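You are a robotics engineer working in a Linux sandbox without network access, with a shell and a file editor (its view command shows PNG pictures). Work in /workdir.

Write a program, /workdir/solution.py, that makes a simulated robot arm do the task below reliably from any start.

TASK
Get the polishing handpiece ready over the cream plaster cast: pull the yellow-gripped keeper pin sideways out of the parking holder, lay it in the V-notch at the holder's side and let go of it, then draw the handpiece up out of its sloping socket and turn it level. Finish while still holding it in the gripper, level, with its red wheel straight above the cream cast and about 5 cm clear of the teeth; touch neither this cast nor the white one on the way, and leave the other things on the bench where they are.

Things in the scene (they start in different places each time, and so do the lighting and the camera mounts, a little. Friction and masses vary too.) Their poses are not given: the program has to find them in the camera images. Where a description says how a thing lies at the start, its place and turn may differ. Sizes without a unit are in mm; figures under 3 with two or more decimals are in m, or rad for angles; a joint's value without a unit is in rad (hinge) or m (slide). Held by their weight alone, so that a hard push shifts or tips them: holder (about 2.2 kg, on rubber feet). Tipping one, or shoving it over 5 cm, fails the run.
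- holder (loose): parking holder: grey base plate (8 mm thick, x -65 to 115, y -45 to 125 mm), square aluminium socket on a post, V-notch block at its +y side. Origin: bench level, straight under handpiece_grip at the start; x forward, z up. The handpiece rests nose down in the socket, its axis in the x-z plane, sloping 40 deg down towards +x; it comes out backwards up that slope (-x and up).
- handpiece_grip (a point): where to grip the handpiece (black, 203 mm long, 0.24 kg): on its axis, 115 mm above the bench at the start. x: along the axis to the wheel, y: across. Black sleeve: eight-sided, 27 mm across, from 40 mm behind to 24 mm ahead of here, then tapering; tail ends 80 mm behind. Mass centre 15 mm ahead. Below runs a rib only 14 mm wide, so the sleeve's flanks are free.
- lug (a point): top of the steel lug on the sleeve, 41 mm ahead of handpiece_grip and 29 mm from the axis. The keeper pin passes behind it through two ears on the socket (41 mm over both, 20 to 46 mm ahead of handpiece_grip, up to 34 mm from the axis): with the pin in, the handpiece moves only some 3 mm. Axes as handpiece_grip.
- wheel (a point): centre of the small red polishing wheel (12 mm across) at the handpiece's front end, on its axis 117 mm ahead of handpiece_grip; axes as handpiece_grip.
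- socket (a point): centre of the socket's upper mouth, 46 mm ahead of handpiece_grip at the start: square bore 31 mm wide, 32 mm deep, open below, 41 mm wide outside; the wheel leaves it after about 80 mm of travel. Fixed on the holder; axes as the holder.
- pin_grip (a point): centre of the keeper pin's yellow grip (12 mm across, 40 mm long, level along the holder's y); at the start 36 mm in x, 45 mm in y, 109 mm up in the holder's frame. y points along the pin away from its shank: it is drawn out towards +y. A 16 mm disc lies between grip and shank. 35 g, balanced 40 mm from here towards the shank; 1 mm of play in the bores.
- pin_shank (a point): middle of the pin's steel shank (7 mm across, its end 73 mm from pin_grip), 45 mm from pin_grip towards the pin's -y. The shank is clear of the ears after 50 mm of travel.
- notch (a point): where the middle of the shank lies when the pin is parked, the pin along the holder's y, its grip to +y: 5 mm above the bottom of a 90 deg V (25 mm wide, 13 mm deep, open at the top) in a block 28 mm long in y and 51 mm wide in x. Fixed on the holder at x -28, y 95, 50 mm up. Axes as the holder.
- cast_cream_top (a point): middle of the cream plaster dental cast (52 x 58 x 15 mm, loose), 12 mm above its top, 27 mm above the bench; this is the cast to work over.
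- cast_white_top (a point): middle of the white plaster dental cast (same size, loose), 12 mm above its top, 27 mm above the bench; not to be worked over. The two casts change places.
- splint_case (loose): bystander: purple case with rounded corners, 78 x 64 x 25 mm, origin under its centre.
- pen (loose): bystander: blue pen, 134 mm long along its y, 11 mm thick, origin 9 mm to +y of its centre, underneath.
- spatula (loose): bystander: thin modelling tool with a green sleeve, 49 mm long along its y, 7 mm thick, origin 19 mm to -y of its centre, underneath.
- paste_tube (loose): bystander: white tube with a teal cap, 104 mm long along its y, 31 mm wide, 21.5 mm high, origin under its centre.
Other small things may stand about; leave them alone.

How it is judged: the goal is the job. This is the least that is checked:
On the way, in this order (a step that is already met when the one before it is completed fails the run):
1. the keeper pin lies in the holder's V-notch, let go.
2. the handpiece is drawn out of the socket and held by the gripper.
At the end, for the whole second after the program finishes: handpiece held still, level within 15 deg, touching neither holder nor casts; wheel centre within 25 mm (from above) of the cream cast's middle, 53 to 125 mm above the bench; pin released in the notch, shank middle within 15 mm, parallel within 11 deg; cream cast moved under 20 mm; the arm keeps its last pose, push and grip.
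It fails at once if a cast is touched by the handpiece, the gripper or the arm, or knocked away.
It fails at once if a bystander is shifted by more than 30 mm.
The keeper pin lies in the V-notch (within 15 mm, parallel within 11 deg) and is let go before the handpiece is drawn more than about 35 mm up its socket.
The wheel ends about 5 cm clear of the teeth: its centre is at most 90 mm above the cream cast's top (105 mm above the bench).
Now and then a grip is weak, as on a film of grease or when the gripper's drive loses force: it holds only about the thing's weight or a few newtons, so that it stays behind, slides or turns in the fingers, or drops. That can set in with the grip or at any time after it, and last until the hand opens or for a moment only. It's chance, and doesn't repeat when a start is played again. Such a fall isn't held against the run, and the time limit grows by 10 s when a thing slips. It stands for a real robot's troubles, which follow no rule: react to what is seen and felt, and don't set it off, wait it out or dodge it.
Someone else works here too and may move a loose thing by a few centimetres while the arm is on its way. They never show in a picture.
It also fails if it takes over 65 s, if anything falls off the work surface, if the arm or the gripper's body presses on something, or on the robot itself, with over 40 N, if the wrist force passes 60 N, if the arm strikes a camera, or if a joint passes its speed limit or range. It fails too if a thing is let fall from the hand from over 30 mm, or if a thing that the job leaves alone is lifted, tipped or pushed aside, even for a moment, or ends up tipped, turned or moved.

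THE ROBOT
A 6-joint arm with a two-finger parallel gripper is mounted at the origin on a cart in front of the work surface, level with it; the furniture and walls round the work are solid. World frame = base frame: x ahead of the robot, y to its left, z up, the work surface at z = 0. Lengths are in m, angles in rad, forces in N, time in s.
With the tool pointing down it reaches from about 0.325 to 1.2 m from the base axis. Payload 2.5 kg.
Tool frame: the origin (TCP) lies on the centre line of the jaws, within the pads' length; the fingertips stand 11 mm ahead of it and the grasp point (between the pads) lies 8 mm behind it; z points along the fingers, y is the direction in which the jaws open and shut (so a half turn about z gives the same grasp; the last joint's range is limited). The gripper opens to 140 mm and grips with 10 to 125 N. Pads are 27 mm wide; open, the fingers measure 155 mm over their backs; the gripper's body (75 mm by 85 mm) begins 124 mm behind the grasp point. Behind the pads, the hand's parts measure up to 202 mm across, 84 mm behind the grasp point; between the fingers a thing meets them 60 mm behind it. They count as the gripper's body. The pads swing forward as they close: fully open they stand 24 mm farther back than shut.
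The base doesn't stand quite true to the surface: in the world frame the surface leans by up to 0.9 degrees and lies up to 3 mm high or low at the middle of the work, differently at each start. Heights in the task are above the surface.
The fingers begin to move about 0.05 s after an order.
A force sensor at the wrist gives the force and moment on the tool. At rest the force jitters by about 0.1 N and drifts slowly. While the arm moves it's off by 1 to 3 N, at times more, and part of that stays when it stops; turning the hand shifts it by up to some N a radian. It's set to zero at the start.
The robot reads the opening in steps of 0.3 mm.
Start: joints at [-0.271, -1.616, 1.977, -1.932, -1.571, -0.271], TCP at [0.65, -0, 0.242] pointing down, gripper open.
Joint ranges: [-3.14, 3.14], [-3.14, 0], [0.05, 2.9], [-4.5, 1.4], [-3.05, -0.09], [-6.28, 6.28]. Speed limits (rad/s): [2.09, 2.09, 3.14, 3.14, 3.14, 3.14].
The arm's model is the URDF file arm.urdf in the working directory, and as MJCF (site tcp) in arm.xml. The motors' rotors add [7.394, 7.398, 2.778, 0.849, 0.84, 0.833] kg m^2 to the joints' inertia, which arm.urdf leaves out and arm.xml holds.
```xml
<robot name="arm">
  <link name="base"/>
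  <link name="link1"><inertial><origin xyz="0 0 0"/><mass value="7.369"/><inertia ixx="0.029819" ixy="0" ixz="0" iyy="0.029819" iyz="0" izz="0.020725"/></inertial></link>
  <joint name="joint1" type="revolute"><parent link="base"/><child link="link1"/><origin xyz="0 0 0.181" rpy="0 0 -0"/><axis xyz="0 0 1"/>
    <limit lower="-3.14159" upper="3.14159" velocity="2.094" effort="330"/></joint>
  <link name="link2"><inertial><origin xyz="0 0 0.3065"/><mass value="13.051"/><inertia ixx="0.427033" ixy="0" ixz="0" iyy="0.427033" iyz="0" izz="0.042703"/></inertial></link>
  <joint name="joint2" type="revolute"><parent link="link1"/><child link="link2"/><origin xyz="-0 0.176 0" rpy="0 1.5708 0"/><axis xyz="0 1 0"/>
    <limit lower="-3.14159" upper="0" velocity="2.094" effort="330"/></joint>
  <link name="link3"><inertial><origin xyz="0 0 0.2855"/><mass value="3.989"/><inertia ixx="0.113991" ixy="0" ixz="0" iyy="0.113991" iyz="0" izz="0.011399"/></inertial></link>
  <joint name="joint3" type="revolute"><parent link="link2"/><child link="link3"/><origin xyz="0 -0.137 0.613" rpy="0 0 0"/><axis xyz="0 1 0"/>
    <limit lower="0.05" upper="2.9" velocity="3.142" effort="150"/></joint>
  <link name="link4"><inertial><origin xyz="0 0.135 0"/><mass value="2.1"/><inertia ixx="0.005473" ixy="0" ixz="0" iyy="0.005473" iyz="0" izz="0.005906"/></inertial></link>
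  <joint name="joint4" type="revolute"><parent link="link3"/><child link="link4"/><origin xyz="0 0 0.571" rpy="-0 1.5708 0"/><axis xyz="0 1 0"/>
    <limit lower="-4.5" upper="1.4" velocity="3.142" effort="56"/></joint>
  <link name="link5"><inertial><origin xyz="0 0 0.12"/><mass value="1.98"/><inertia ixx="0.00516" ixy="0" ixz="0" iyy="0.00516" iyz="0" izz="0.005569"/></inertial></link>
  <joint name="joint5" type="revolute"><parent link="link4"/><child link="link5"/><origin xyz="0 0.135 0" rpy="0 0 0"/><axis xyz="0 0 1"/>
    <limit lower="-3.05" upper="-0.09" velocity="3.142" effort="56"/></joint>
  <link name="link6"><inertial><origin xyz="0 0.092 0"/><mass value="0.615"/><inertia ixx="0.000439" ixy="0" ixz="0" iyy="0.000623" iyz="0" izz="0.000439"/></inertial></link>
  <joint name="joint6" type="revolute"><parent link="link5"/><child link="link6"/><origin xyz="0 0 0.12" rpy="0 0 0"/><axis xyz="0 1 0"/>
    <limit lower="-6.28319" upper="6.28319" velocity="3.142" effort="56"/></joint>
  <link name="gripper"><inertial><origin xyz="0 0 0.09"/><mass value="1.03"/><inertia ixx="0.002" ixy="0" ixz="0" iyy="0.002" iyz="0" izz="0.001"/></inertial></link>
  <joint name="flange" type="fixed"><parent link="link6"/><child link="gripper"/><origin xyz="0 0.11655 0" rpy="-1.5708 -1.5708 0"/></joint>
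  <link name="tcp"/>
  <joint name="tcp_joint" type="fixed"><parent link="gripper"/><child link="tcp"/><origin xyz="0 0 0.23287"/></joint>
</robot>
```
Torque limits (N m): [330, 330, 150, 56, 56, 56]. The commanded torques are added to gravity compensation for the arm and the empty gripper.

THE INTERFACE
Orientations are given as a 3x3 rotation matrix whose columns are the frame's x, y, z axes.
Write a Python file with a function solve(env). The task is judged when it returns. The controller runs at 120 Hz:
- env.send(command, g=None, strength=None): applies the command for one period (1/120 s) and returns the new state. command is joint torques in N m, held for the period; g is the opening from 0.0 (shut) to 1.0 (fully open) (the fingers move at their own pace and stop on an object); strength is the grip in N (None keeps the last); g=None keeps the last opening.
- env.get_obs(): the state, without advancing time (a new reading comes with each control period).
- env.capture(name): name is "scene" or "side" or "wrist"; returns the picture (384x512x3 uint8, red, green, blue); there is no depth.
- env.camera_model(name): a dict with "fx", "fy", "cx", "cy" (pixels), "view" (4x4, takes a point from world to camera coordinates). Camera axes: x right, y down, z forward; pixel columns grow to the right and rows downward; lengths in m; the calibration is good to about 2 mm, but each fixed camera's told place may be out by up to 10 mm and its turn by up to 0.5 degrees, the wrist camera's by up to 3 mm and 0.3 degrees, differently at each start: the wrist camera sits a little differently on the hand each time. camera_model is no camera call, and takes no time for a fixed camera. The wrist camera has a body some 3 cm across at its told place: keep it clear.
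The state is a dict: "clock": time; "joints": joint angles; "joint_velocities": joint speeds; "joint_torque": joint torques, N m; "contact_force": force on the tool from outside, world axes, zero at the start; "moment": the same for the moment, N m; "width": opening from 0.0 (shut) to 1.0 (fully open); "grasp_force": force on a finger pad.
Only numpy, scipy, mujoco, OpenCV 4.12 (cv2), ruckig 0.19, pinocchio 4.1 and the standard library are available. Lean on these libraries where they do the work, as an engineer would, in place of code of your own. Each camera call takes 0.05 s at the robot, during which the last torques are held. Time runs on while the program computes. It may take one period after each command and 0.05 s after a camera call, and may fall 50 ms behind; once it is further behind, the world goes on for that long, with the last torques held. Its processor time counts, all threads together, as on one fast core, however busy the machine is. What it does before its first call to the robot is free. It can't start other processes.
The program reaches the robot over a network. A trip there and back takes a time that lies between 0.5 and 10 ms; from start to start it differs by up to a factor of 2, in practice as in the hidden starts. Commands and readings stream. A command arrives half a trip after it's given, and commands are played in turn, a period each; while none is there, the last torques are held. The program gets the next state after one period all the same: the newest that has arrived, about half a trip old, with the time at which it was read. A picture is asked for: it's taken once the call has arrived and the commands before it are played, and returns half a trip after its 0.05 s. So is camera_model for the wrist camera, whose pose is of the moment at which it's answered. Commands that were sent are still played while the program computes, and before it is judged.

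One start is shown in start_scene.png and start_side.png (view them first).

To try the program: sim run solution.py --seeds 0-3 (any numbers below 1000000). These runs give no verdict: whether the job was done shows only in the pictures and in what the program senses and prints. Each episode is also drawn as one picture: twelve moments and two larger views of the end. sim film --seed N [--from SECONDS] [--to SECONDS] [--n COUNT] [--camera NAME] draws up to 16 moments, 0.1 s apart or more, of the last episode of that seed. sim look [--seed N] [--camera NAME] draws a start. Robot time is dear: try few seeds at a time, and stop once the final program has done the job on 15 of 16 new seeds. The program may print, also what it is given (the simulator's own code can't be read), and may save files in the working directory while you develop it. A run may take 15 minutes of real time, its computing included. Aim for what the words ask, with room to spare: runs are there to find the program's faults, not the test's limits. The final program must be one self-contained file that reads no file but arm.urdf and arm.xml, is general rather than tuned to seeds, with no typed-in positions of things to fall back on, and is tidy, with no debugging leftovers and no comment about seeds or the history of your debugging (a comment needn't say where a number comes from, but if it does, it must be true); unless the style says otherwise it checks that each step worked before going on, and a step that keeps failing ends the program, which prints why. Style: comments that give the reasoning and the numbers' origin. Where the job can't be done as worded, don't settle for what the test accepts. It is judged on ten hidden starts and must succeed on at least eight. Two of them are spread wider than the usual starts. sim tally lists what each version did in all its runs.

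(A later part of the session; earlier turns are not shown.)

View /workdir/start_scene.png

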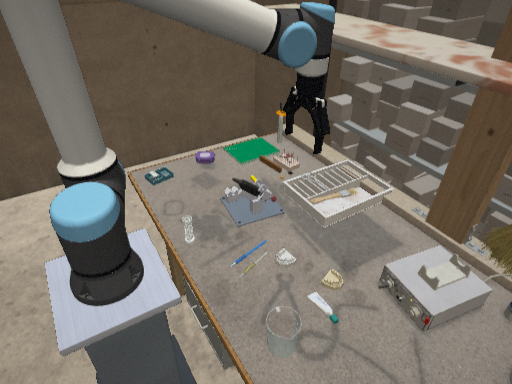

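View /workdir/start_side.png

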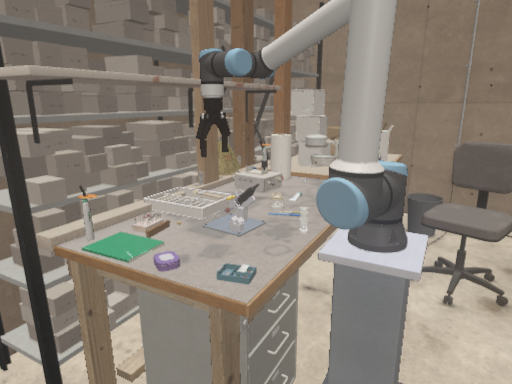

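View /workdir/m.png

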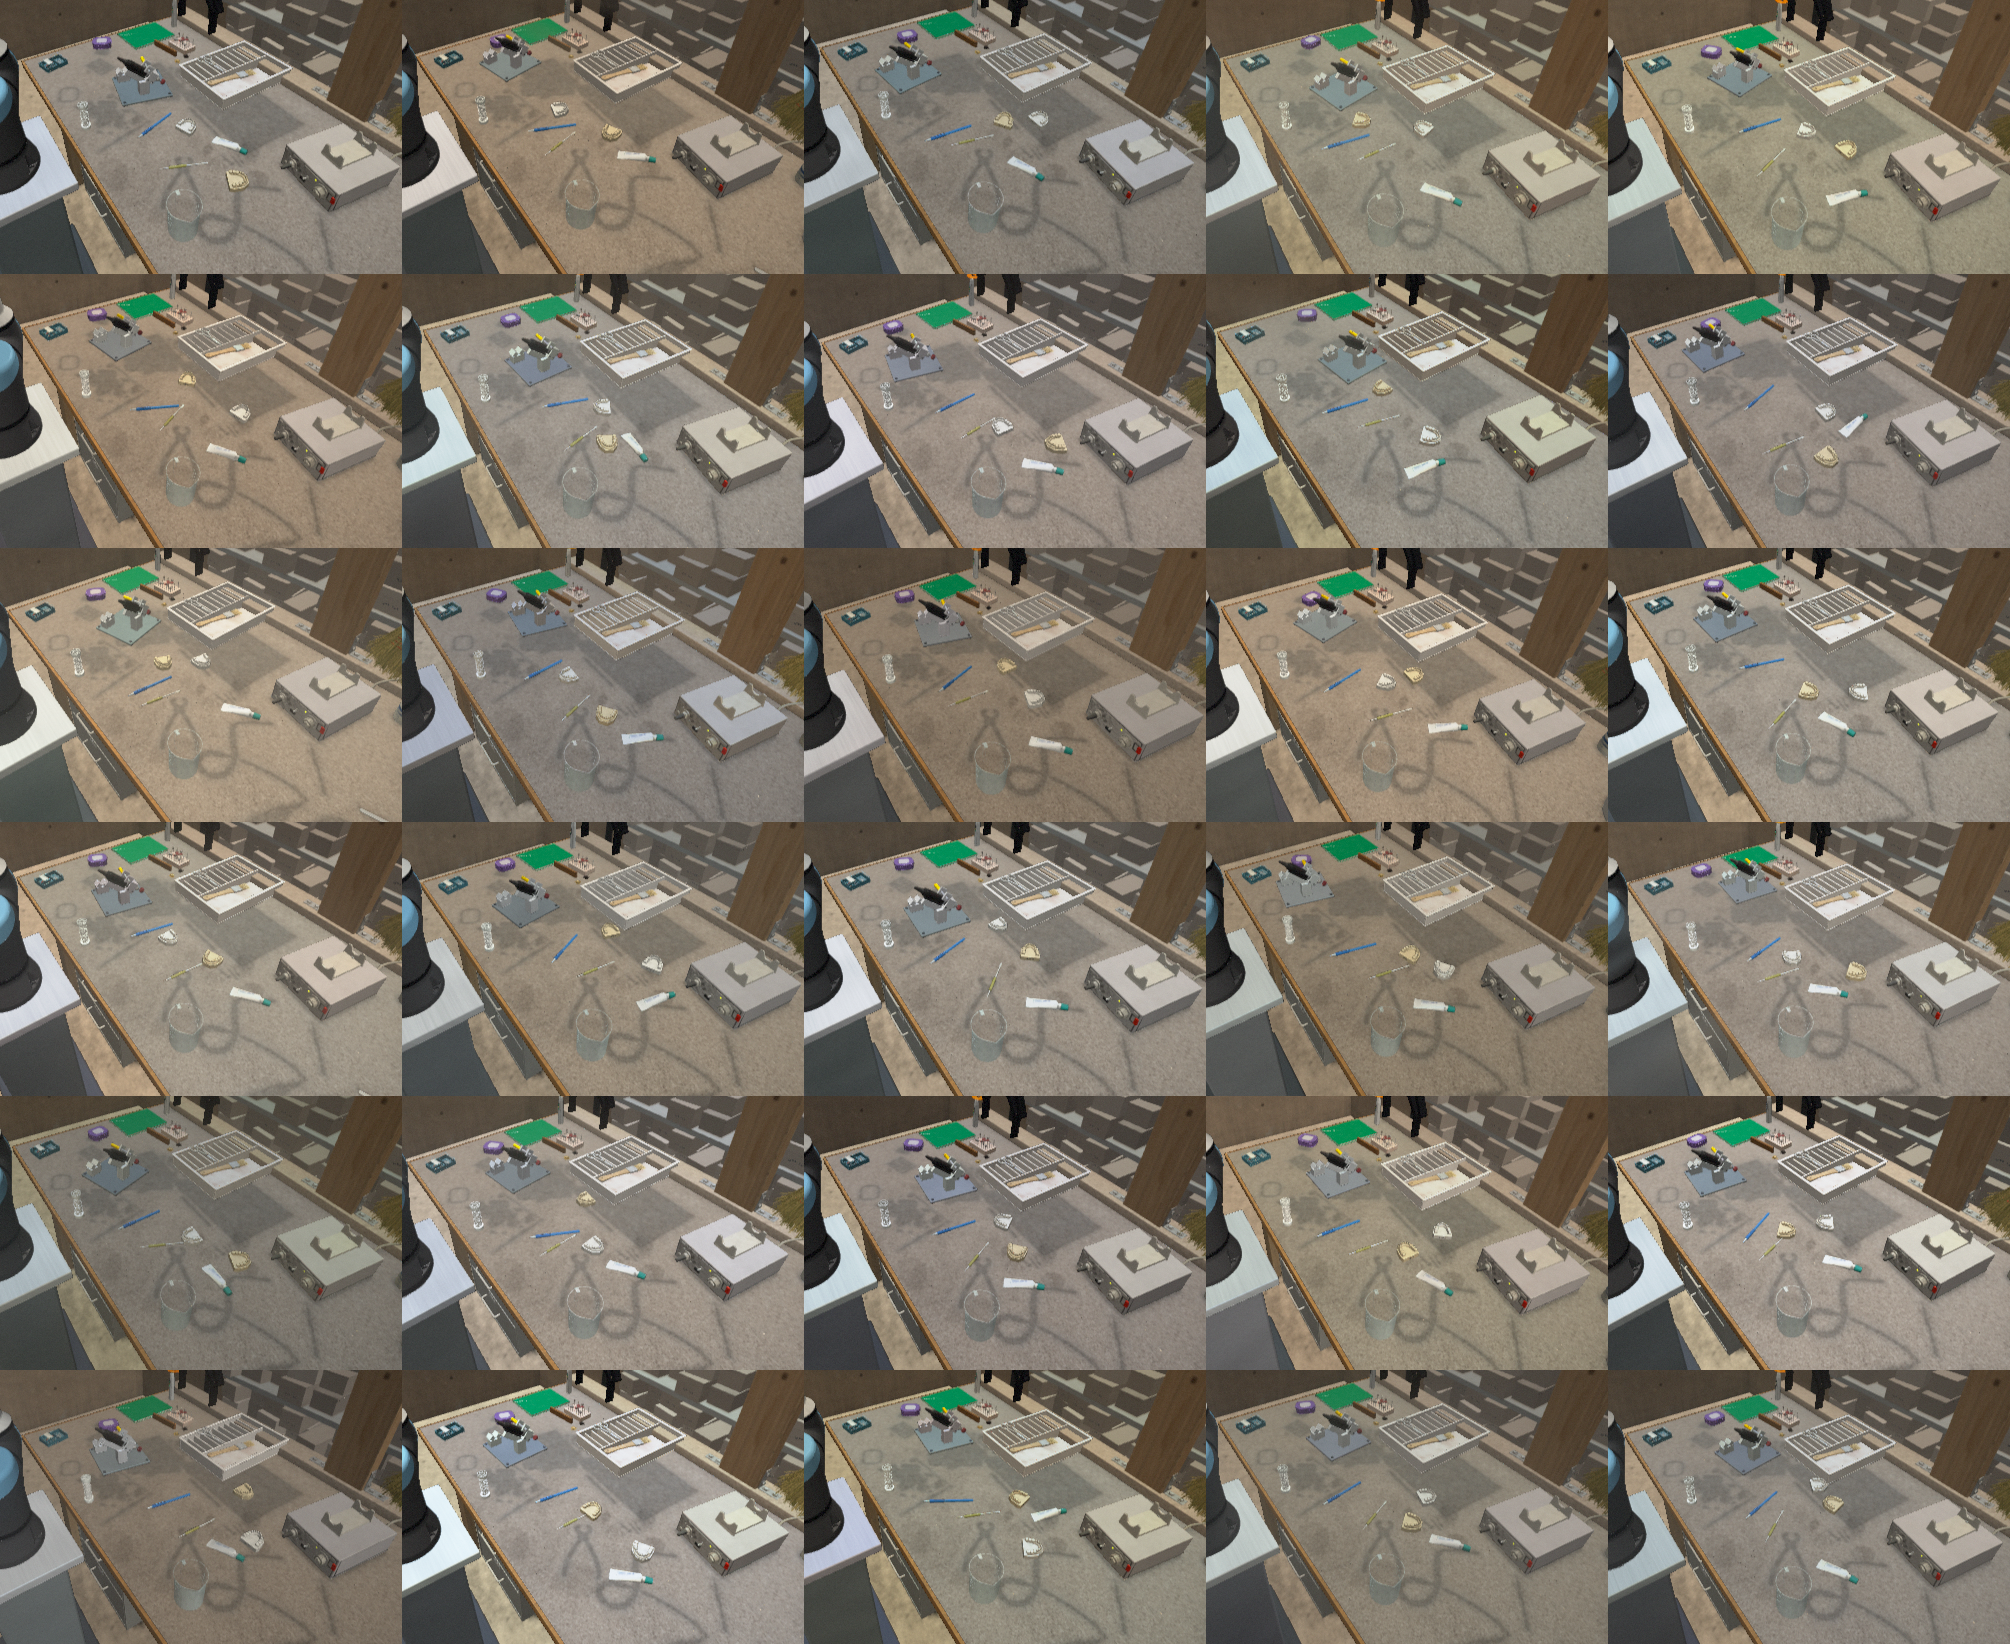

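```bash
cd /workdir; python - <<'E'
from dev.off import *
e,arm,sv=load(sorted(glob.glob('dev/data/r*'))[2]); vs=view(e,arm,sv,0)
for s,f in zip(range(40,70),open('dev/l.txt')):
    vs.image=cv2.imread(f.strip())[...,::-1].copy()
    print(s,S.cream_cast(vs,np.array([.5,-.1,0]),.55),[(b.area,vs.on_plane(b.centre,.109*S.Z)[:2].round(2).tolist()) for b in S.yellow_blobs(vs,5)[:3]])
job=S.Job(e); job.pivot=np.array([0,0,-.005]); job.wheel=job.pivot+.117*np.array([np.cos(S.LEAN),0,np.sin(S.LEAN)])
rng=np.random.default_rng(0); out=[]
for k in range(400):
    job.survey.x[[0,1,5]]=rng.uniform([.36,-.1,-.55],[.58,.3,.55]); job.cast=np.r_[rng.uniform([.42,-.48],[.7,.03]),.012]
    if S.box_distance(job.survey.local(job.cast),np.array([[-.065,-.045,0],[.115,.125,.1]]))<.045 or job.survey.local(job.cast)[1]>0: continue
    tray=np.array([[.66,-.14,0],[.9,.14,.1]]); box=np.array([[.63,-.58,0],[.9,-.39,.1]])
    if min(S.box_distance(job.cast,tray),S.box_distance(job.cast,box))<.05: continue
    h=job.choose_heading(); b=job.cast-np.linspace(.09,.2,8)[:,None]*h; p,R=job.wheel_pose(job.cast,h)
    out.append([S.box_distance(job.survey.local(b),S.TALL_PARTS).min(),S.box_distance(b,tray).min(),S.box_distance(b,box).min(),np.linalg.norm(b[:,:2]-[.31,-.4],axis=1).min()-.045,np.linalg.norm(b[:,:2]-[.26,.04],axis=1).min()-.015,-S.crowding(p,R)])
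out=np.array(out); print(len(out),np.sort(out,0)[:5])
E
sim run dev/rec.py --seeds 52,58,59,65 | grep -v drawn
```

```text
40 [ 0.514 -0.392  0.012] [(18, [0.55, 0.1])]
41 [ 0.572 -0.22   0.012] [(19, [0.52, 0.31])]
42 [ 0.583 -0.165  0.012] [(24, [0.48, 0.27])]
43 [ 0.468 -0.087  0.012] [(26, [0.53, 0.1])]
44 [ 0.596 -0.316  0.012] [(26, [0.55, 0.17])]
45 [ 0.595 -0.086  0.012] [(20, [0.54, 0.25])]
46 [ 0.471 -0.317  0.012] [(20, [0.52, 0.1])]
47 [ 0.574 -0.388  0.012] [(12, [0.44, 0.15])]
48 [ 0.539 -0.099  0.012] [(25, [0.56, 0.09])]
49 [ 0.47  -0.372  0.012] [(16, [0.46, 0.22])]
50 [ 0.505 -0.076  0.012] [(22, [0.54, 0.18])]
51 [ 0.472 -0.312  0.012] [(33, [0.93, 0.47]), (14, [0.58, 0.2])]
52 [ 0.595 -0.159  0.012] [(16, [0.55, 0.14])]
53 [ 0.585 -0.2    0.012] [(23, [0.51, 0.21])]
54 [ 0.522 -0.24   0.012] [(19, [0.51, 0.22])]
55 [ 0.564 -0.24   0.012] [(15, [0.52, 0.21])]
56 [ 0.64  -0.137  0.012] [(24, [0.5, 0.15])]
57 [ 0.618 -0.242  0.012] [(24, [0.5, 0.1])]
58 [ 0.56  -0.211  0.012] [(15, [0.48, 0.31])]
59 [ 0.615 -0.334  0.012] [(18, [0.61, 0.23])]
60 [ 0.558 -0.358  0.012] [(26, [0.5, 0.21])]
61 [ 0.59  -0.072  0.012] [(19, [0.5, 0.21])]
62 [ 0.518 -0.292  0.012] [(18, [0.54, 0.1])]
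63 [ 0.493 -0.275  0.012] [(23, [0.53, 0.14])]
64 [ 0.492 -0.172  0.012] [(17, [0.46, 0.21])]
65 [ 0.692 -0.245  0.012] [(14, [0.48, 0.15])]
66 [ 0.503 -0.211  0.012] [(21, [0.49, 0.21]), (6, [0.96, 0.51])]
67 [ 0.597 -0.216  0.012] [(16, [0.61, 0.22])]
68 [ 0.51  -0.275  0.012] [(20, [0.57, 0.21])]
69 [ 0.606 -0.251  0.012] [(22, [0.55, 0.12])]
279 [[ 0.051  0.049  0.107  0.072  0.107 -0.004]
 [ 0.052  0.056  0.107  0.074  0.121 -0.001]
 [ 0.054  0.064  0.111  0.084  0.125 -0.   ]
 [ 0.055  0.065  0.113  0.085  0.131 -0.   ]
 [ 0.055  0.066  0.122  0.088  0.132 -0.   ]]
seed 52: ran (20.44 s)
  peaks (forces smoothed over 0.04 s; joint_speed as a share of its limit): {'wrist_N': 6.37, 'joint_speed': 0.56}
  printed:
      1.3 s  holder at [0.492 0.136], turned -17 deg
     10.9 s  pin lies in the notch, +1 mm along it
     16.2 s  handpiece is clear and held
     19.0 s  wheel 2 mm from the cast's middle, 73 mm above the bench, handpiece +0 deg from level
     19.0 s  done
    /workdir/dev/data/r218904730.pkl
seed 58: ran (20.92 s)
  peaks (forces smoothed over 0.04 s; joint_speed as a share of its limit): {'wrist_N': 7.85, 'joint_speed': 0.56}
  printed:
      1.6 s  holder at [0.382 0.214], turned -10 deg
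     11.1 s  pin lies in the notch, +0 mm along it
     16.4 s  handpiece is clear and held
     19.5 s  wheel 7 mm from the cast's middle, 73 mm above the bench, handpiece +0 deg from level
     19.5 s  done
    /workdir/dev/data/r218912785.pkl
seed 59: ran (25.54 s)
  peaks (forces smoothed over 0.04 s; joint_speed as a share of its limit): {'wrist_N': 7.58, 'joint_speed': 0.56}
  printed:
      1.3 s  holder at [0.556 0.195], turned -4 deg
      6.3 s  pin: it did not come out with the hand
     15.5 s  pin lies in the notch, -0 mm along it
     20.8 s  handpiece is clear and held
     24.1 s  wheel 0 mm from the cast's middle, 73 mm above the bench, handpiece +0 deg from level
     24.1 s  done
    /workdir/dev/data/r218927316.pkl
seed 65: ran (21.4 s)
  peaks (forces smoothed over 0.04 s; joint_speed as a share of its limit): {'wrist_N': 9.65, 'joint_speed': 0.57}
  printed:
      1.4 s  holder at [0.417 0.14 ], turned -10 deg
     11.5 s  pin lies in the notch, +3 mm along it
     16.8 s  handpiece is clear and held
     20.0 s  wheel 3 mm from the cast's middle, 73 mm above the bench, handpiece +0 deg from level
     20.0 s  done
    /workdir/dev/data/r218919437.pkl
4 run
```

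```bash
cd /workdir; python - <<'E'
from dev.ed import edit
edit([
("def yellow_blobs(view, smallest=100):","def yellow_blobs(view, smallest=100, saturation=160):"),
("(20, 160, 70)","(20, saturation, 70)"),
('''for name in ("scene", "side"):''','''for name, saturation in (("scene", 160), ("scene", 110), ("side", 110)):  # haze pales it'''),
("yellow_blobs(fixed, 5)[:3]","yellow_blobs(fixed, 5, saturation)[:3]"),
])
E
python dev/sheet.py dev/data/r218912785.pkl '[1,6,12,13]'; cp m.png m2.png; python dev/sheet.py dev/data/r218919437.pkl '[1,6,12,13]'; python -c "
import cv2,numpy as np; cv2.imwrite('m.png',np.vstack([cv2.imread('m2.png'),cv2.imread('m.png')]))"; sed -n '/^class Job/,$p' solution.py
```

View /workdir/m.png

```text
class Job:
    def __init__(self, env):
        self.arm = Arm(env)
        self.survey, self.say = Survey(self.arm), self.arm.say
        self.cast = None
        self.last_held = None  # where a thing last was in the hand: a search for it starts there
        # The handpiece as it is held: tool-frame places of the gripped point of its axis and of
        # the wheel, and a measure of the wheel's width as the wrist camera sees it.
        self.pivot = self.wheel = self.wheel_size = None

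    def run(self):
        self.find_holder()
        for _ in range(ATTEMPTS):
            view = self.park_pin()  # looked at every time, as a falling handpiece can unseat it
            try:
                self.find_cast()
                self.take_handpiece(view)
                self.present()
                return
            except Retry as why:
                self.say(f"handpiece: {why}")
        raise Failure(f"the handpiece was not brought over the cast in {ATTEMPTS} attempts")

    # ---- finding things

    def look_over(self, point, ahead, height=0.25):
        """Put `point` in the upper half of the wrist picture, which the open fingers leave free."""
        self.arm.rise()
        self.arm.set_gap(STROKE)
        ahead = unit(flat(ahead))
        p = flat(point) - 0.045 * ahead + height * Z
        self.arm.move(p + unit(flat(p)) * max(0, 0.35 - np.linalg.norm(flat(p))), hand_frame(ahead))

    def find_holder(self):
        """The yellow grip in a fixed camera says where to look for the holder."""
        survey = self.survey
        for name, saturation in (("scene", 160), ("scene", 110), ("side", 110)):  # haze pales it
            fixed = survey.look_fixed(name)
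            for grip in yellow_blobs(fixed, 5, saturation)[:3]:
                rough = fixed.on_plane(grip.centre, PIN_HOME[2] * Z)
                if not (rough[0] > 0.3 and np.linalg.norm(rough) < 0.85):  # not on the bench, in reach
                    continue
                for aside in (0, 0.07, -0.07):  # another angle uncovers other screws
                    self.look_over(rough + aside * Y, X)
                    if survey.update()[1]:
                        if name == "scene":  # its told place is off; this much, unless the holder was moved
                            shift = flat(survey.world(PIN_HOME) - rough)
                            survey.scene_shift = shift * (np.linalg.norm(shift) < 0.025)
                        self.say(f"holder at {survey.x[:2].round(3)}, turned {np.degrees(survey.x[5]):.0f} deg")
                        return
        raise Failure("the holder was not found")

    def overview(self, ahead):
        """A fresh picture of the whole holder, with its pose brought up to date."""
        survey = self.survey
        for aside in (0 * Y, 0.06 * Y, -0.06 * Y, 0.06 * X):
            self.look_over(survey.world(np.array([0.025, 0.06, 0]) + aside), ahead)
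            view, seen = survey.update()
            if seen:
                return view
        raise Failure("the holder is no longer seen")

    def find_cast(self):
        self.cast = cream_cast(self.survey.look_fixed(), self.survey.world(-0.2 * Y), 0.55)
        # Should the scene camera miss it, the wrist camera scans the bench on both sides.
        for step in (-1, -2, 1):
            if self.cast is None:
                near = self.survey.world(WHEEL) + 0.28 * step * Y
                self.look_over(near, X, 0.35)
                self.cast = cream_cast(self.survey.look(), near, 0.3)
        if self.cast is None:
            raise Failure("the cream cast was not found")

    def locate(self, ends_in, name, view):
        """Two points on the axis of a thing that lies loose, and the pictures they came from. If it
        is not in `view`, the search goes round where it was last held. The thing is then laid
        across the picture and seen from both sides, so that its slope shows too."""
        near = self.survey.world(PIN_HOME) if self.last_held is None else self.last_held
        for aside in (None, 0 * X, 0.1 * X, -0.1 * X, 0.2 * Y, -0.2 * Y, 0.2 * X):
            if aside is not None:
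                self.look_over(near + aside, self.arm.R[:, 0], 0.32)
                view = self.survey.look()
            ends = ends_in(view)
            if ends is None:
                continue
            first, second = (view.on_plane(u, 0.02 * Z) for u in ends)
            middle, across = 0.3 * first + 0.7 * second, unit(np.cross(second - first, Z))
            across *= np.copysign(1, across @ self.arm.R[:, 0])
            views = []
            for step in (-0.04, 0.04):
                self.look_over(middle + step * across, across, 0.24)
                views.append(self.survey.look())
            ends = [ends_in(v) for v in views]
            if None not in ends:
                return [triangulate(views, pixels) for pixels in zip(*ends)], views
        raise Failure(f"the {name} was not found")

    # ---- steps shared by both things

    def approach(self, place, ahead, lean, gap):
        """Lower the open jaws round a point of the holder's frame, following if it is moved."""
        arm, survey = self.arm, self.survey
        arm.set_gap(gap)
        for _ in range(3):
            R = hand_frame(survey.direction(ahead), lean)
            target = survey.world(place)
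            arm.move(target - 0.07 * R[:, 2], R)
            if not survey.update()[1]:
                raise Retry("the holder is not where it was")
            if np.linalg.norm(survey.world(place) - target) < 0.008:
                break
        R = hand_frame(survey.direction(ahead), lean)
        arrived = arm.move(survey.world(place), R, speed=0.1, limit=8)
        view, _ = survey.update()
        if not arrived or np.linalg.norm(survey.world(place) - arm.p) > 0.004:
            arm.let_go(gap)
            raise Retry("the holder moved, or the fingers met something on the way in")
        return view

    def approach_loose(self, point, ahead, gap):
        """Lower the open jaws round a thing that lies loose, as far as what it lies on allows.
        If its front end points down the hand stays upright, so as not to lean into the holder."""
        arm, R = self.arm, hand_frame(ahead if ahead[2] > 0.15 else flat(ahead))
        arm.set_gap(gap)
        arm.move(point - 0.19 * R[:, 2], R)
        # The fingertips go 7 mm past its axis, which for the pin is down to the bench. That is hard:
        # a touch at 30 mm/s peaks near 50 N (measured), so the last 7 mm are taken at 12 mm/s.
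        by_holder = box_distance(self.survey.local(point), TALL_PARTS) < 0.05
        if not (arm.move(point - 0.011 * R[:, 2], speed=0.1 if by_holder else 0.25, limit=8)
                and arm.move(point - 0.004 * R[:, 2], speed=0.012, limit=3)):
            arm.move(arm.p - 0.002 * R[:, 2])  # the pads swing forward as they close
        if np.linalg.norm(point - arm.p) > 0.011:  # the fingertips would not get past its axis
            arm.let_go(gap)
            raise Retry("something is in the fingers' way")

    def grip(self, strength, size, gap):
        """Close on a thing `size` across; the pads sink in by up to 3 mm (measured)."""
        self.arm.close(strength)
        self.last_held = self.arm.p
        if abs(self.arm.gap - (size - 0.001)) > 0.005:
            self.arm.let_go(gap)
            raise Retry("the jaws closed on the wrong width")

    def give_up_if_lost(self, gap):
        if self.arm.gap < 0.004:
            self.last_held = self.arm.p
            self.arm.let_go(gap)
            raise Retry("it fell")

    def lay_down(self, behind, ahead, droop, gap):
        """Lay a thing that has turned in the fingers on bare bench. Its front end, `droop` below
        the hand, touches first; the hand then swings back and down about that end."""
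        arm = self.arm
        lean = max(0.0, np.arcsin(arm.R[2, 0]))
        # The knuckles, some 65 mm to either side, must clear the holder when it is picked up again.
        spot, heading = free_strip(self.survey.look_fixed(), arm.p, behind, ahead, lean,
                                   lambda spots: box_distance(self.survey.local(spots), TALL_PARTS) > 0.085)
        spot = spot + self.survey.x[2] * Z
        above = spot + droop * heading
        height = max(arm.p[2], SAFE_HEIGHT)
        for p, R in ((flat(arm.p) + height * Z, None), (flat(above) + height * Z, hand_frame(heading, lean))):
            arm.move(p, R, until=lambda: arm.gap < 0.004)
            self.give_up_if_lost(gap)
        floor = spot[2] + 0.024  # fingertip corners (up to 17 mm below) stay off a bench that leans
        if arm.move(above + (max(droop, 0.024) + 0.025) * Z, speed=0.15, limit=5):
            arm.move(flat(above) + max(floor, spot[2] + droop) * Z, speed=0.03, limit=4)
        top, radius = arm.p, arm.p[2] - floor
        for angle in np.radians([25, 55, 90]):
            arm.move(top - radius * (np.sin(angle) * heading + (1 - np.cos(angle)) * Z), speed=0.1, limit=15)
        if arm.p[2] > floor + 0.01:  # the swing was checked: do not let go from up there
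            arm.move(flat(arm.p) + floor * Z, speed=0.04, limit=12)
        self.last_held = arm.p
        arm.let_go(gap)

    # ---- the pin

    def pin_offset(self, view, place):
        """How far along the holder's y the pin lies from `place`; None unless it lies level on that line."""
        survey = self.survey
        point = survey.world(place)
        for grip in yellow_blobs(view)[:1]:
            ends = [survey.local(view.on_plane(grip.centre + s * grip.along * grip.length, point, survey.direction(Z)))
                    for s in (-0.5, 0.5)]
            span, miss = ends[1] - ends[0], (ends[0] + ends[1]) / 2 - place
            # A pin that is tipped, or lies lower, looks shorter.
            if abs(miss[0]) < 0.004 and abs(span[0]) < 0.004 and abs(abs(span[1]) - PIN_GRIP_LENGTH) < 0.004:
                return miss[1]
        return None

    def park_pin(self):
        """Work until a picture shows the pin in the notch, and return that picture."""
        ahead = self.survey.direction(X)  # the heading that the handpiece needs next
        for attempt in range(ATTEMPTS + 1):
            view = self.overview(ahead)
            offset = self.pin_offset(view, PIN_PARKED)
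            # Further in, the disc rides up on the block; further out, the pin nearly tips off it.
            if offset is not None and -0.007 < offset < 0.007:
                self.say(f"pin lies in the notch, {offset * 1000:+.0f} mm along it")
                return view
            if attempt < ATTEMPTS:
                try:
                    self.place_pin(*self.take_pin(view))
                    ahead = self.survey.direction(X)
                except Retry as why:
                    self.say(f"pin: {why}")
                    ahead = self.arm.R[:, 0]
        raise Failure(f"the pin was not parked in {ATTEMPTS} attempts")

    def pin_front(self, view):
        """Tool x of the yellow grip's shank end, if it shows between the jaws."""
        arm = self.arm
        for grip in yellow_blobs(view)[:1]:
            top = grip.pixels[grip.pixels[:, 1] <= np.percentile(grip.pixels[:, 1], 3)].mean(0)
            front = (view.on_plane(top, arm.p, arm.R[:, 2]) - arm.p) @ arm.R
            if abs(front[1]) < 0.008:
                return front[0]
        return None

    def take_pin(self, view):
        """Grip the pin, camera on its shank side, and draw it if it is in the ears. Returns the grip's
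        centre in the tool frame, where its front end was seen then, and a picture of it drawn."""
        arm, survey, gap = self.arm, self.survey, 0.04
        offset = self.pin_offset(view, PIN_HOME)
        if offset is not None and -0.005 < offset < 0.02:
            # Pads 2 mm outboard leave more room beside the ears, and 4 mm deep keep a sagging pin.
            centre = PIN_HOME + max(offset, 0) * Y
            view = self.approach(centre + [0, 0.002, -0.004], -Y, 0, gap)
            centre, shank = survey.world(centre), survey.direction(-Y)
        else:
            (a, b), views = self.locate(pin_ends, "pin", view)
            centre, gap = (a + b) / 2, 0.03
            shank = max((unit(b - a), unit(a - b)),
                        key=lambda d: sum(shank_contrast(v, centre, d, 0.028) for v in views))
            self.say(f"pin lies loose at {centre.round(3)}, shank towards {shank.round(2)}")

            def cost(step):  # it often leans on the V block: keep the fingertips' corners 5 mm from that
                tips = centre + step * shank - 0.011 * Z + [[-0.0135], [0], [0.0135]] * unit(flat(shank))
                return abs(step) + 10 * max(0, 0.005 - box_distance(survey.local(tips), BLOCK).min())

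            self.approach_loose(centre + min(np.arange(-0.014, 0.0085, 0.001), key=cost) * shank, shank, gap)
            view = survey.look()
        held = (centre - arm.p) @ arm.R * [1, 0, 1]
        front = self.pin_front(view)
        if front is None or not 0 < front - held[0] < PIN_GRIP_LENGTH / 2 + 0.008:
            arm.let_go(gap)
            raise Retry("it is not between the jaws")
        self.grip(PIN_FORCE, 0.012, gap)
        if arm.gap > 0.012:  # the pads have the 16 mm disc, 22 mm along: levelling will turn it there
            held = held + 0.022 * (shank @ arm.R - X) * [1, 0, 1]
        at = survey.local(centre)
        if np.linalg.norm((at - PIN_HOME)[[0, 2]]) < 0.025 and at[1] < PIN_FREE_Y:
            return held, front, self.pull_pin(PIN_FREE_Y - at[1], front)
        # A shank that lies under the handpiece is backed out before it is lifted.
        rod, back = centre + np.linspace(0, PIN_REACH, 8)[:, None] * shank, np.zeros(3)
        while box_distance(survey.local(rod + back), UNDER_HANDPIECE).min() == 0:
            back -= 0.005 * unit(flat(shank))
        if back.any():
            by_block = at[0] < BLOCK[1, 0] + 0.025 and at[1] > 0
            rise = BLOCK[1, 2] + 0.016 - survey.local(arm.p)[2] if by_block else 0  # fingertips over it
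            arm.move(arm.p + max(rise, 0.005) * Z, speed=0.1, limit=8)
            arm.move(arm.p + back, speed=0.1, limit=8)
        return held, front, None

    def pull_pin(self, distance, front):
        """Draw the pin out of the ears. If it stays behind, push it home, where it is safe to let go."""
        arm, survey = self.arm, self.survey
        start, out, soft = arm.p, survey.direction(Y), (survey.direction(X), Z)

        def slips_in_ears():  # over the last 20 mm it is too late to turn back
            return arm.slipping() and (arm.p - start) @ out < distance - 0.02

        # 15 N is less than the holder's weight, 22 N (task), so its rubber feet hold.
        if arm.move(start + distance * out, speed=0.08, limit=15, soft=soft, until=slips_in_ears):
            view, holder_seen = survey.update()
            now = self.pin_front(view)
            slide = 0 if now is None else now - front
            if slide < 0.02 and not arm.lost():  # the pads still have 10 mm of the grip
                if slide > 0.003:
                    arm.move(arm.p + slide * out, speed=0.08, limit=15, soft=soft)
                return view if holder_seen and slide <= 0.003 else None
        if not arm.lost():
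            arm.move(start, speed=0.05, limit=5, soft=soft)
        arm.let_go(0.04)
        raise Retry("it did not come out with the hand")

    def over_notch(self, held, height):
        R = hand_frame(self.survey.direction(-Y))
        return self.survey.world(PIN_PARKED + height * Z) - R @ held, R

    def look_at_notch(self, held, gap):
        """Carry the pin to 85 mm over the notch, where even a hanging one clears the block, and look."""
        arm, survey = self.arm, self.survey
        hover, R = self.over_notch(held, 0.085)
        at = survey.local(arm.p)
        beside_notch = at[1] > 0.1 and np.linalg.norm(flat(arm.p - hover)) < 0.1 and arm.R[:, 0] @ R[:, 0] > 0.95
        height = hover[2] if beside_notch else SAFE_HEIGHT  # from elsewhere, over the holder's top
        for pose in ((flat(arm.p) + height * Z, None), (flat(hover) + height * Z, R), (hover, R)):
            arm.move(*pose, until=arm.lost)
            self.give_up_if_lost(gap)
        view, seen = survey.update()
        if not seen:  # the holder has been moved: find it again from where two screws show
            arm.rise()
            arm.move(survey.world(np.array([0.025, 0.09, 0.25])))
            if not survey.update()[1]:
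                raise Failure("the holder is no longer seen")
            arm.move(*self.over_notch(held, 0.085))
            view = survey.look()
        return view

    def seat_pin(self, held):
        """Lower the pin into the V, which levels a small droop; whether it is felt to rest there."""
        arm, seat = self.arm, self.over_notch(held, 0)[0]
        arm.hold(0.1)
        free = arm.force[2]
        if arm.p[2] > seat[2] + 0.02 and not arm.move(seat + 0.012 * Z, speed=0.08, limit=10):
            return False
        arm.move(seat - 0.001 * Z, speed=0.03, limit=10)
        if arm.force[2] - free < 2 and not arm.slipping():  # a slipping pin gives no push back
            return not arm.move(seat - 0.005 * Z, speed=0.015, limit=2)
        return arm.p[2] < seat[2] + 0.008

    def place_pin(self, held, front, view):
        """Set the pin in the V. The same camera estimate served for the grip, so its errors cancel."""
        arm, gap = self.arm, 0.035
        for watch in (arm.slipping, arm.lost):  # a slip or a missed seat calls for one more look
            view = view or self.look_at_notch(held, gap)
            self.give_up_if_lost(gap)
            now = self.pin_front(view)
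            if now is None or not -0.006 < now - front < 0.02:
                break
            centre = held + (now - front) * X
            # A level pin shows its shank's end with a contrast of 50 or more (measured); once it
            # droops by over 35 degrees, only the plain plate is seen there.
            if shank_contrast(view, arm.p + arm.R @ centre, arm.R[:, 0], 0.055) < 15:
                break
            # A pin straight from the ears in a sound grip is level. Any other may droop a little,
            # so it comes down from higher up.
            level = not arm.felt_slip and arm.p[2] < self.over_notch(centre, 0.07)[0][2]
            if arm.move(*self.over_notch(centre, 0.015 if level else 0.05), until=watch) and self.seat_pin(centre):
                self.last_held = arm.p
                arm.let_go(gap)
                return
            view = None
        self.lay_down(0.03, 0.11, PIN_REACH, gap)
        raise Retry("it hung askew in the fingers and was laid down")

    # ---- the handpiece

    def see_wheel(self, view):
        """The wheel's blob, if the whole of it shows in the plane between the jaws."""
        arm = self.arm
        for wheel in red_blobs(view, 120):
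            aside = (view.centre + 0.25 * view.ray(wheel.centre) - arm.p) @ arm.R[:, 1]
            if abs(aside) < 0.02 and wheel.pixels[:, 1].min() > 0:
                return wheel
        return None

    def learn_wheel(self, view, wheel_place, pivot, gap):
        """Check that the wheel is where the open jaws expect it, and note how large it looks."""
        arm, wheel = self.arm, self.see_wheel(view)
        if wheel is None or np.linalg.norm(wheel.centre - view.project(wheel_place)) > 0.015 * view.scale(wheel_place):
            arm.let_go(gap)
            raise Retry("it is not between the jaws")
        self.wheel_size = wheel.pixels[:, 0].std() / view.scale(wheel_place)
        self.pivot = (pivot - arm.p) @ arm.R
        self.wheel = (view.on_plane(wheel.centre, wheel_place, view.R[:, 2]) - arm.p) @ arm.R

    def wheel_in_hand(self, view):
        """The wheel in the tool frame, or None. However the handpiece turns between the pads, the
        wheel's width lies across the picture, and so gives its distance."""
        wheel = self.see_wheel(view)
        if wheel is None:
            return None
        # That is good to 5 mm only (measured). A turn of 2 degrees or a slide of 2 mm moves the wheel
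        # by 3 rows, so while it keeps its row, the distance known from before is the better one.
        arm = self.arm
        before = arm.p + arm.R @ self.wheel
        kept_row = abs(view.project(before)[1] - wheel.centre[1]) < 3
        scale = wheel.pixels[:, 0].std() / self.wheel_size
        if kept_row and abs(scale / view.scale(before) - 1) < 0.04:
            scale = view.scale(before)
        return (view.centre + view.lens[0] / scale * view.ray(wheel.centre) - arm.p) @ arm.R

    def lean(self):
        """The lean of the hand that makes the held handpiece level."""
        reach = self.wheel - self.pivot
        return np.arctan2(reach[2], reach[0])

    def take_handpiece(self, view):
        arm, survey, gap = self.arm, self.survey, 0.065
        wheels = [wheel.centre for wheel in red_blobs(view)]

        def miss(back):
            place = survey.world(WHEEL - back * AXIS)
            return min((np.linalg.norm(u - view.project(place)) / view.scale(place) for u in wheels), default=1)

        back = min(np.arange(0, 0.03, 0.001), key=miss)  # after a slip it may not sit right home
        if miss(back) < 0.015:  # or may lie askew, beside the rib
            back = back if back > 0.005 else 0
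            # The axis goes 5 mm behind the TCP, well onto the pads.
            sleeve, fingers = SLEEVE - back * AXIS, hand_frame(AXIS, LEAN)[:, 2]
            view = self.approach(sleeve + 0.005 * fingers, AXIS, LEAN, gap)
            self.learn_wheel(view, survey.world(sleeve + WHEEL_AHEAD * AXIS), survey.world(sleeve), gap)
            self.grip(HANDPIECE_FORCE, 0.027, gap)
            self.draw_handpiece(gap)
        else:
            (wheel, body), _ = self.locate(handpiece_ends, "handpiece", view)
            axis = unit(wheel - body)
            self.say(f"handpiece lies loose, wheel at {wheel.round(3)}, axis {axis.round(2)}")
            # No ears are in the way now: grip as near its mass centre as the sleeve's flats reach.
            pivot = wheel - (WHEEL_AHEAD - 0.010) * axis
            self.approach_loose(pivot, axis, 0.045)
            self.learn_wheel(survey.look(), wheel, pivot, 0.045)
            self.grip(HANDPIECE_FORCE, 0.027, 0.045)
            start = arm.p
            if not arm.move(start + 0.02 * Z, speed=0.08, limit=12, until=arm.slipping):
                arm.move(start, speed=0.03, limit=4)
                arm.let_go(0.045)
                raise Retry("it did not lift")
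            arm.move(flat(arm.p) + SAFE_HEIGHT * Z, until=arm.lost)
        self.say("handpiece is clear and held")

    def draw_handpiece(self, gap):
        """Draw it up the slope, looking after 15 mm that it comes along, and again once it is out.
        The wheel leaves the bore after 80 mm (task), and the ears after 100."""
        arm, survey = self.arm, self.survey
        start, out = arm.p, -survey.direction(AXIS)
        soft = (survey.direction(Y), survey.direction(np.cross(AXIS, Y)))
        for travel in (0.015, 0.11):
            sound = arm.move(start + travel * out, speed=0.1, limit=15, soft=soft, until=arm.slipping)
            wheel = self.wheel_in_hand(survey.look()) if sound else None
            if wheel is None or abs(wheel[0] - self.wheel[0]) > 0.008 or arm.slipping():
                break
        else:
            # Up, nose up and a little forward, which keeps the wrist away from the arm's base.
            arm.move(arm.p + 0.04 * Z + 0.03 * survey.direction(X), hand_frame(survey.direction(X)), until=arm.lost)
            return
        self.give_up_if_lost(gap)
        # The socket is the best place to grip it anew. If the hand gets back to within 60 mm, or
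        # has only the tail left, the nose is in the bore; otherwise it has caught on the mouth.
        # A grip that firms up again jolts the wrist like a knock, so one stop is not believed.
        if not arm.move(start, speed=0.06, limit=7, soft=soft):
            arm.move(arm.p + 0.004 * out, speed=0.06, soft=soft)
            arm.move(start, speed=0.05, limit=7, soft=soft)
        if (arm.p - start) @ out < 0.06 or arm.lost():
            arm.let_go(gap)
            raise Retry("it slipped and was put back in the socket")
        arm.move(start + 0.14 * out, speed=0.1, soft=soft)
        self.lay_down_handpiece(None)

    def lay_down_handpiece(self, wheel):
        # A wheel that is out of sight may be hanging straight down.
        droop = 0.123 if wheel is None else np.clip(-(self.arm.R @ wheel)[2], 0, 0.13)
        self.lay_down(0.09, 0.17, droop, 0.05)
        raise Retry("it slipped and was laid down")

    def check_handpiece(self):
        """Look at the held handpiece. A small shift in a grip that is sound is allowed for from
        here on; anything worse needs a new grip. Returns the picture."""
        self.give_up_if_lost(0.05)
        view = self.survey.look()
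        wheel = self.wheel_in_hand(view)
        if wheel is None or self.arm.slipping():
            self.lay_down_handpiece(wheel)
        self.wheel = wheel
        # Beyond these the hand would have to lean too far, or the pads are leaving the sleeve.
        if not (-0.25 < self.lean() < LEAN + 0.25 and 0.095 < np.linalg.norm(wheel - self.pivot) < 0.14):
            self.lay_down_handpiece(wheel)
        return view

    def wheel_pose(self, place, heading):
        R = hand_frame(heading, self.lean())
        return place - R @ self.wheel, R

    def choose_heading(self):
        """The job leaves the heading free. The bench is rimmed with tall things, so keep the hand
        in its middle: towards the holder, yet 55 mm from its tall parts and the parked pin, and
        with the tail no more than 0.52 from the base, about as far as the holder stands."""
        survey = self.survey

        def cost(heading):
            body = self.cast - np.linspace(0.09, 0.21, 5)[:, None] * heading  # fingers to tail
            beyond = max(0, np.linalg.norm(body[-1]) - 0.52)
            body = survey.local(body)
            room = box_distance(body, TALL_PARTS).min()
            faults = max(0, 0.055 - room) + crowding(*self.wheel_pose(self.cast, heading)) + 0.2 * beyond
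            return np.linalg.norm(body[-1]) + 50 * faults

        return min(compass(72), key=cost)

    def measure_cast(self):
        """The handpiece hides what is right under it, so the cast is measured from beside."""
        for side in (1, -1, 2, -2):
            heading = self.choose_heading()
            beside = flat(self.cast) + side * 0.08 * np.cross(heading, Z) + CARRY_HEIGHT * Z
            p, R = self.wheel_pose(beside, heading)
            self.arm.move(p + crowding(p, R) * unit(flat(p)), R, until=self.arm.lost)
            cast = cream_cast(self.check_handpiece(), self.cast, 0.2)
            if cast is not None and np.linalg.norm(cast - self.cast) < 0.12:  # it is only ever moved a few cm
                self.cast = cast
                return
        raise Failure("the wrist camera does not see the cream cast")

    def in_place(self):
        """Whether a picture shows wheel and cast where they belong, well inside the task's limits."""
        arm, view = self.arm, self.survey.look()
        wheel, cast = self.wheel_in_hand(view), half_hidden_cast(view, self.cast)
        arm.hold(0.05)  # for a fresh reading of the grip
        if wheel is None or cast is None or arm.slipping():
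            return False
        place = arm.p + arm.R @ wheel
        off, height = np.linalg.norm(flat(place - cast)), place[2] - self.survey.x[2]
        slope = np.degrees(np.arcsin(unit(arm.R @ (wheel - self.pivot))[2]))
        self.say(f"wheel {off * 1000:.0f} mm from the cast's middle, {height * 1000:.0f} mm above the "
                 f"bench, handpiece {slope:+.0f} deg from level")
        return off < 0.012 and abs(height - WHEEL_HEIGHT) < 0.010 and abs(slope) < 6

    def present(self):
        """Bring the wheel over the cast, and straight down to its working height."""
        arm = self.arm
        for _ in range(ATTEMPTS):
            if arm.p[2] < CARRY_HEIGHT - 0.02:  # up at once, before the nose can sink onto the cast
                arm.move(flat(arm.p) + CARRY_HEIGHT * Z)
            self.measure_cast()
            heading = self.choose_heading()
            high = self.wheel_pose(flat(self.cast) + CARRY_HEIGHT * Z, heading)
            low = self.wheel_pose(flat(self.cast) + (self.survey.x[2] + WHEEL_HEIGHT) * Z, heading)
            if (arm.move(*high, until=arm.slipping)
                    and arm.move(*low, speed=0.2, limit=10, until=arm.slipping) and self.in_place()):
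                return
        raise Failure("the wheel could not be confirmed over the cast")


def solve(env):
    job = Job(env)
    try:
        job.run()
        job.say("done")
    except Failure as why:
        job.say(f"stopped: {why}")
    job.arm.hold(0.1)
```

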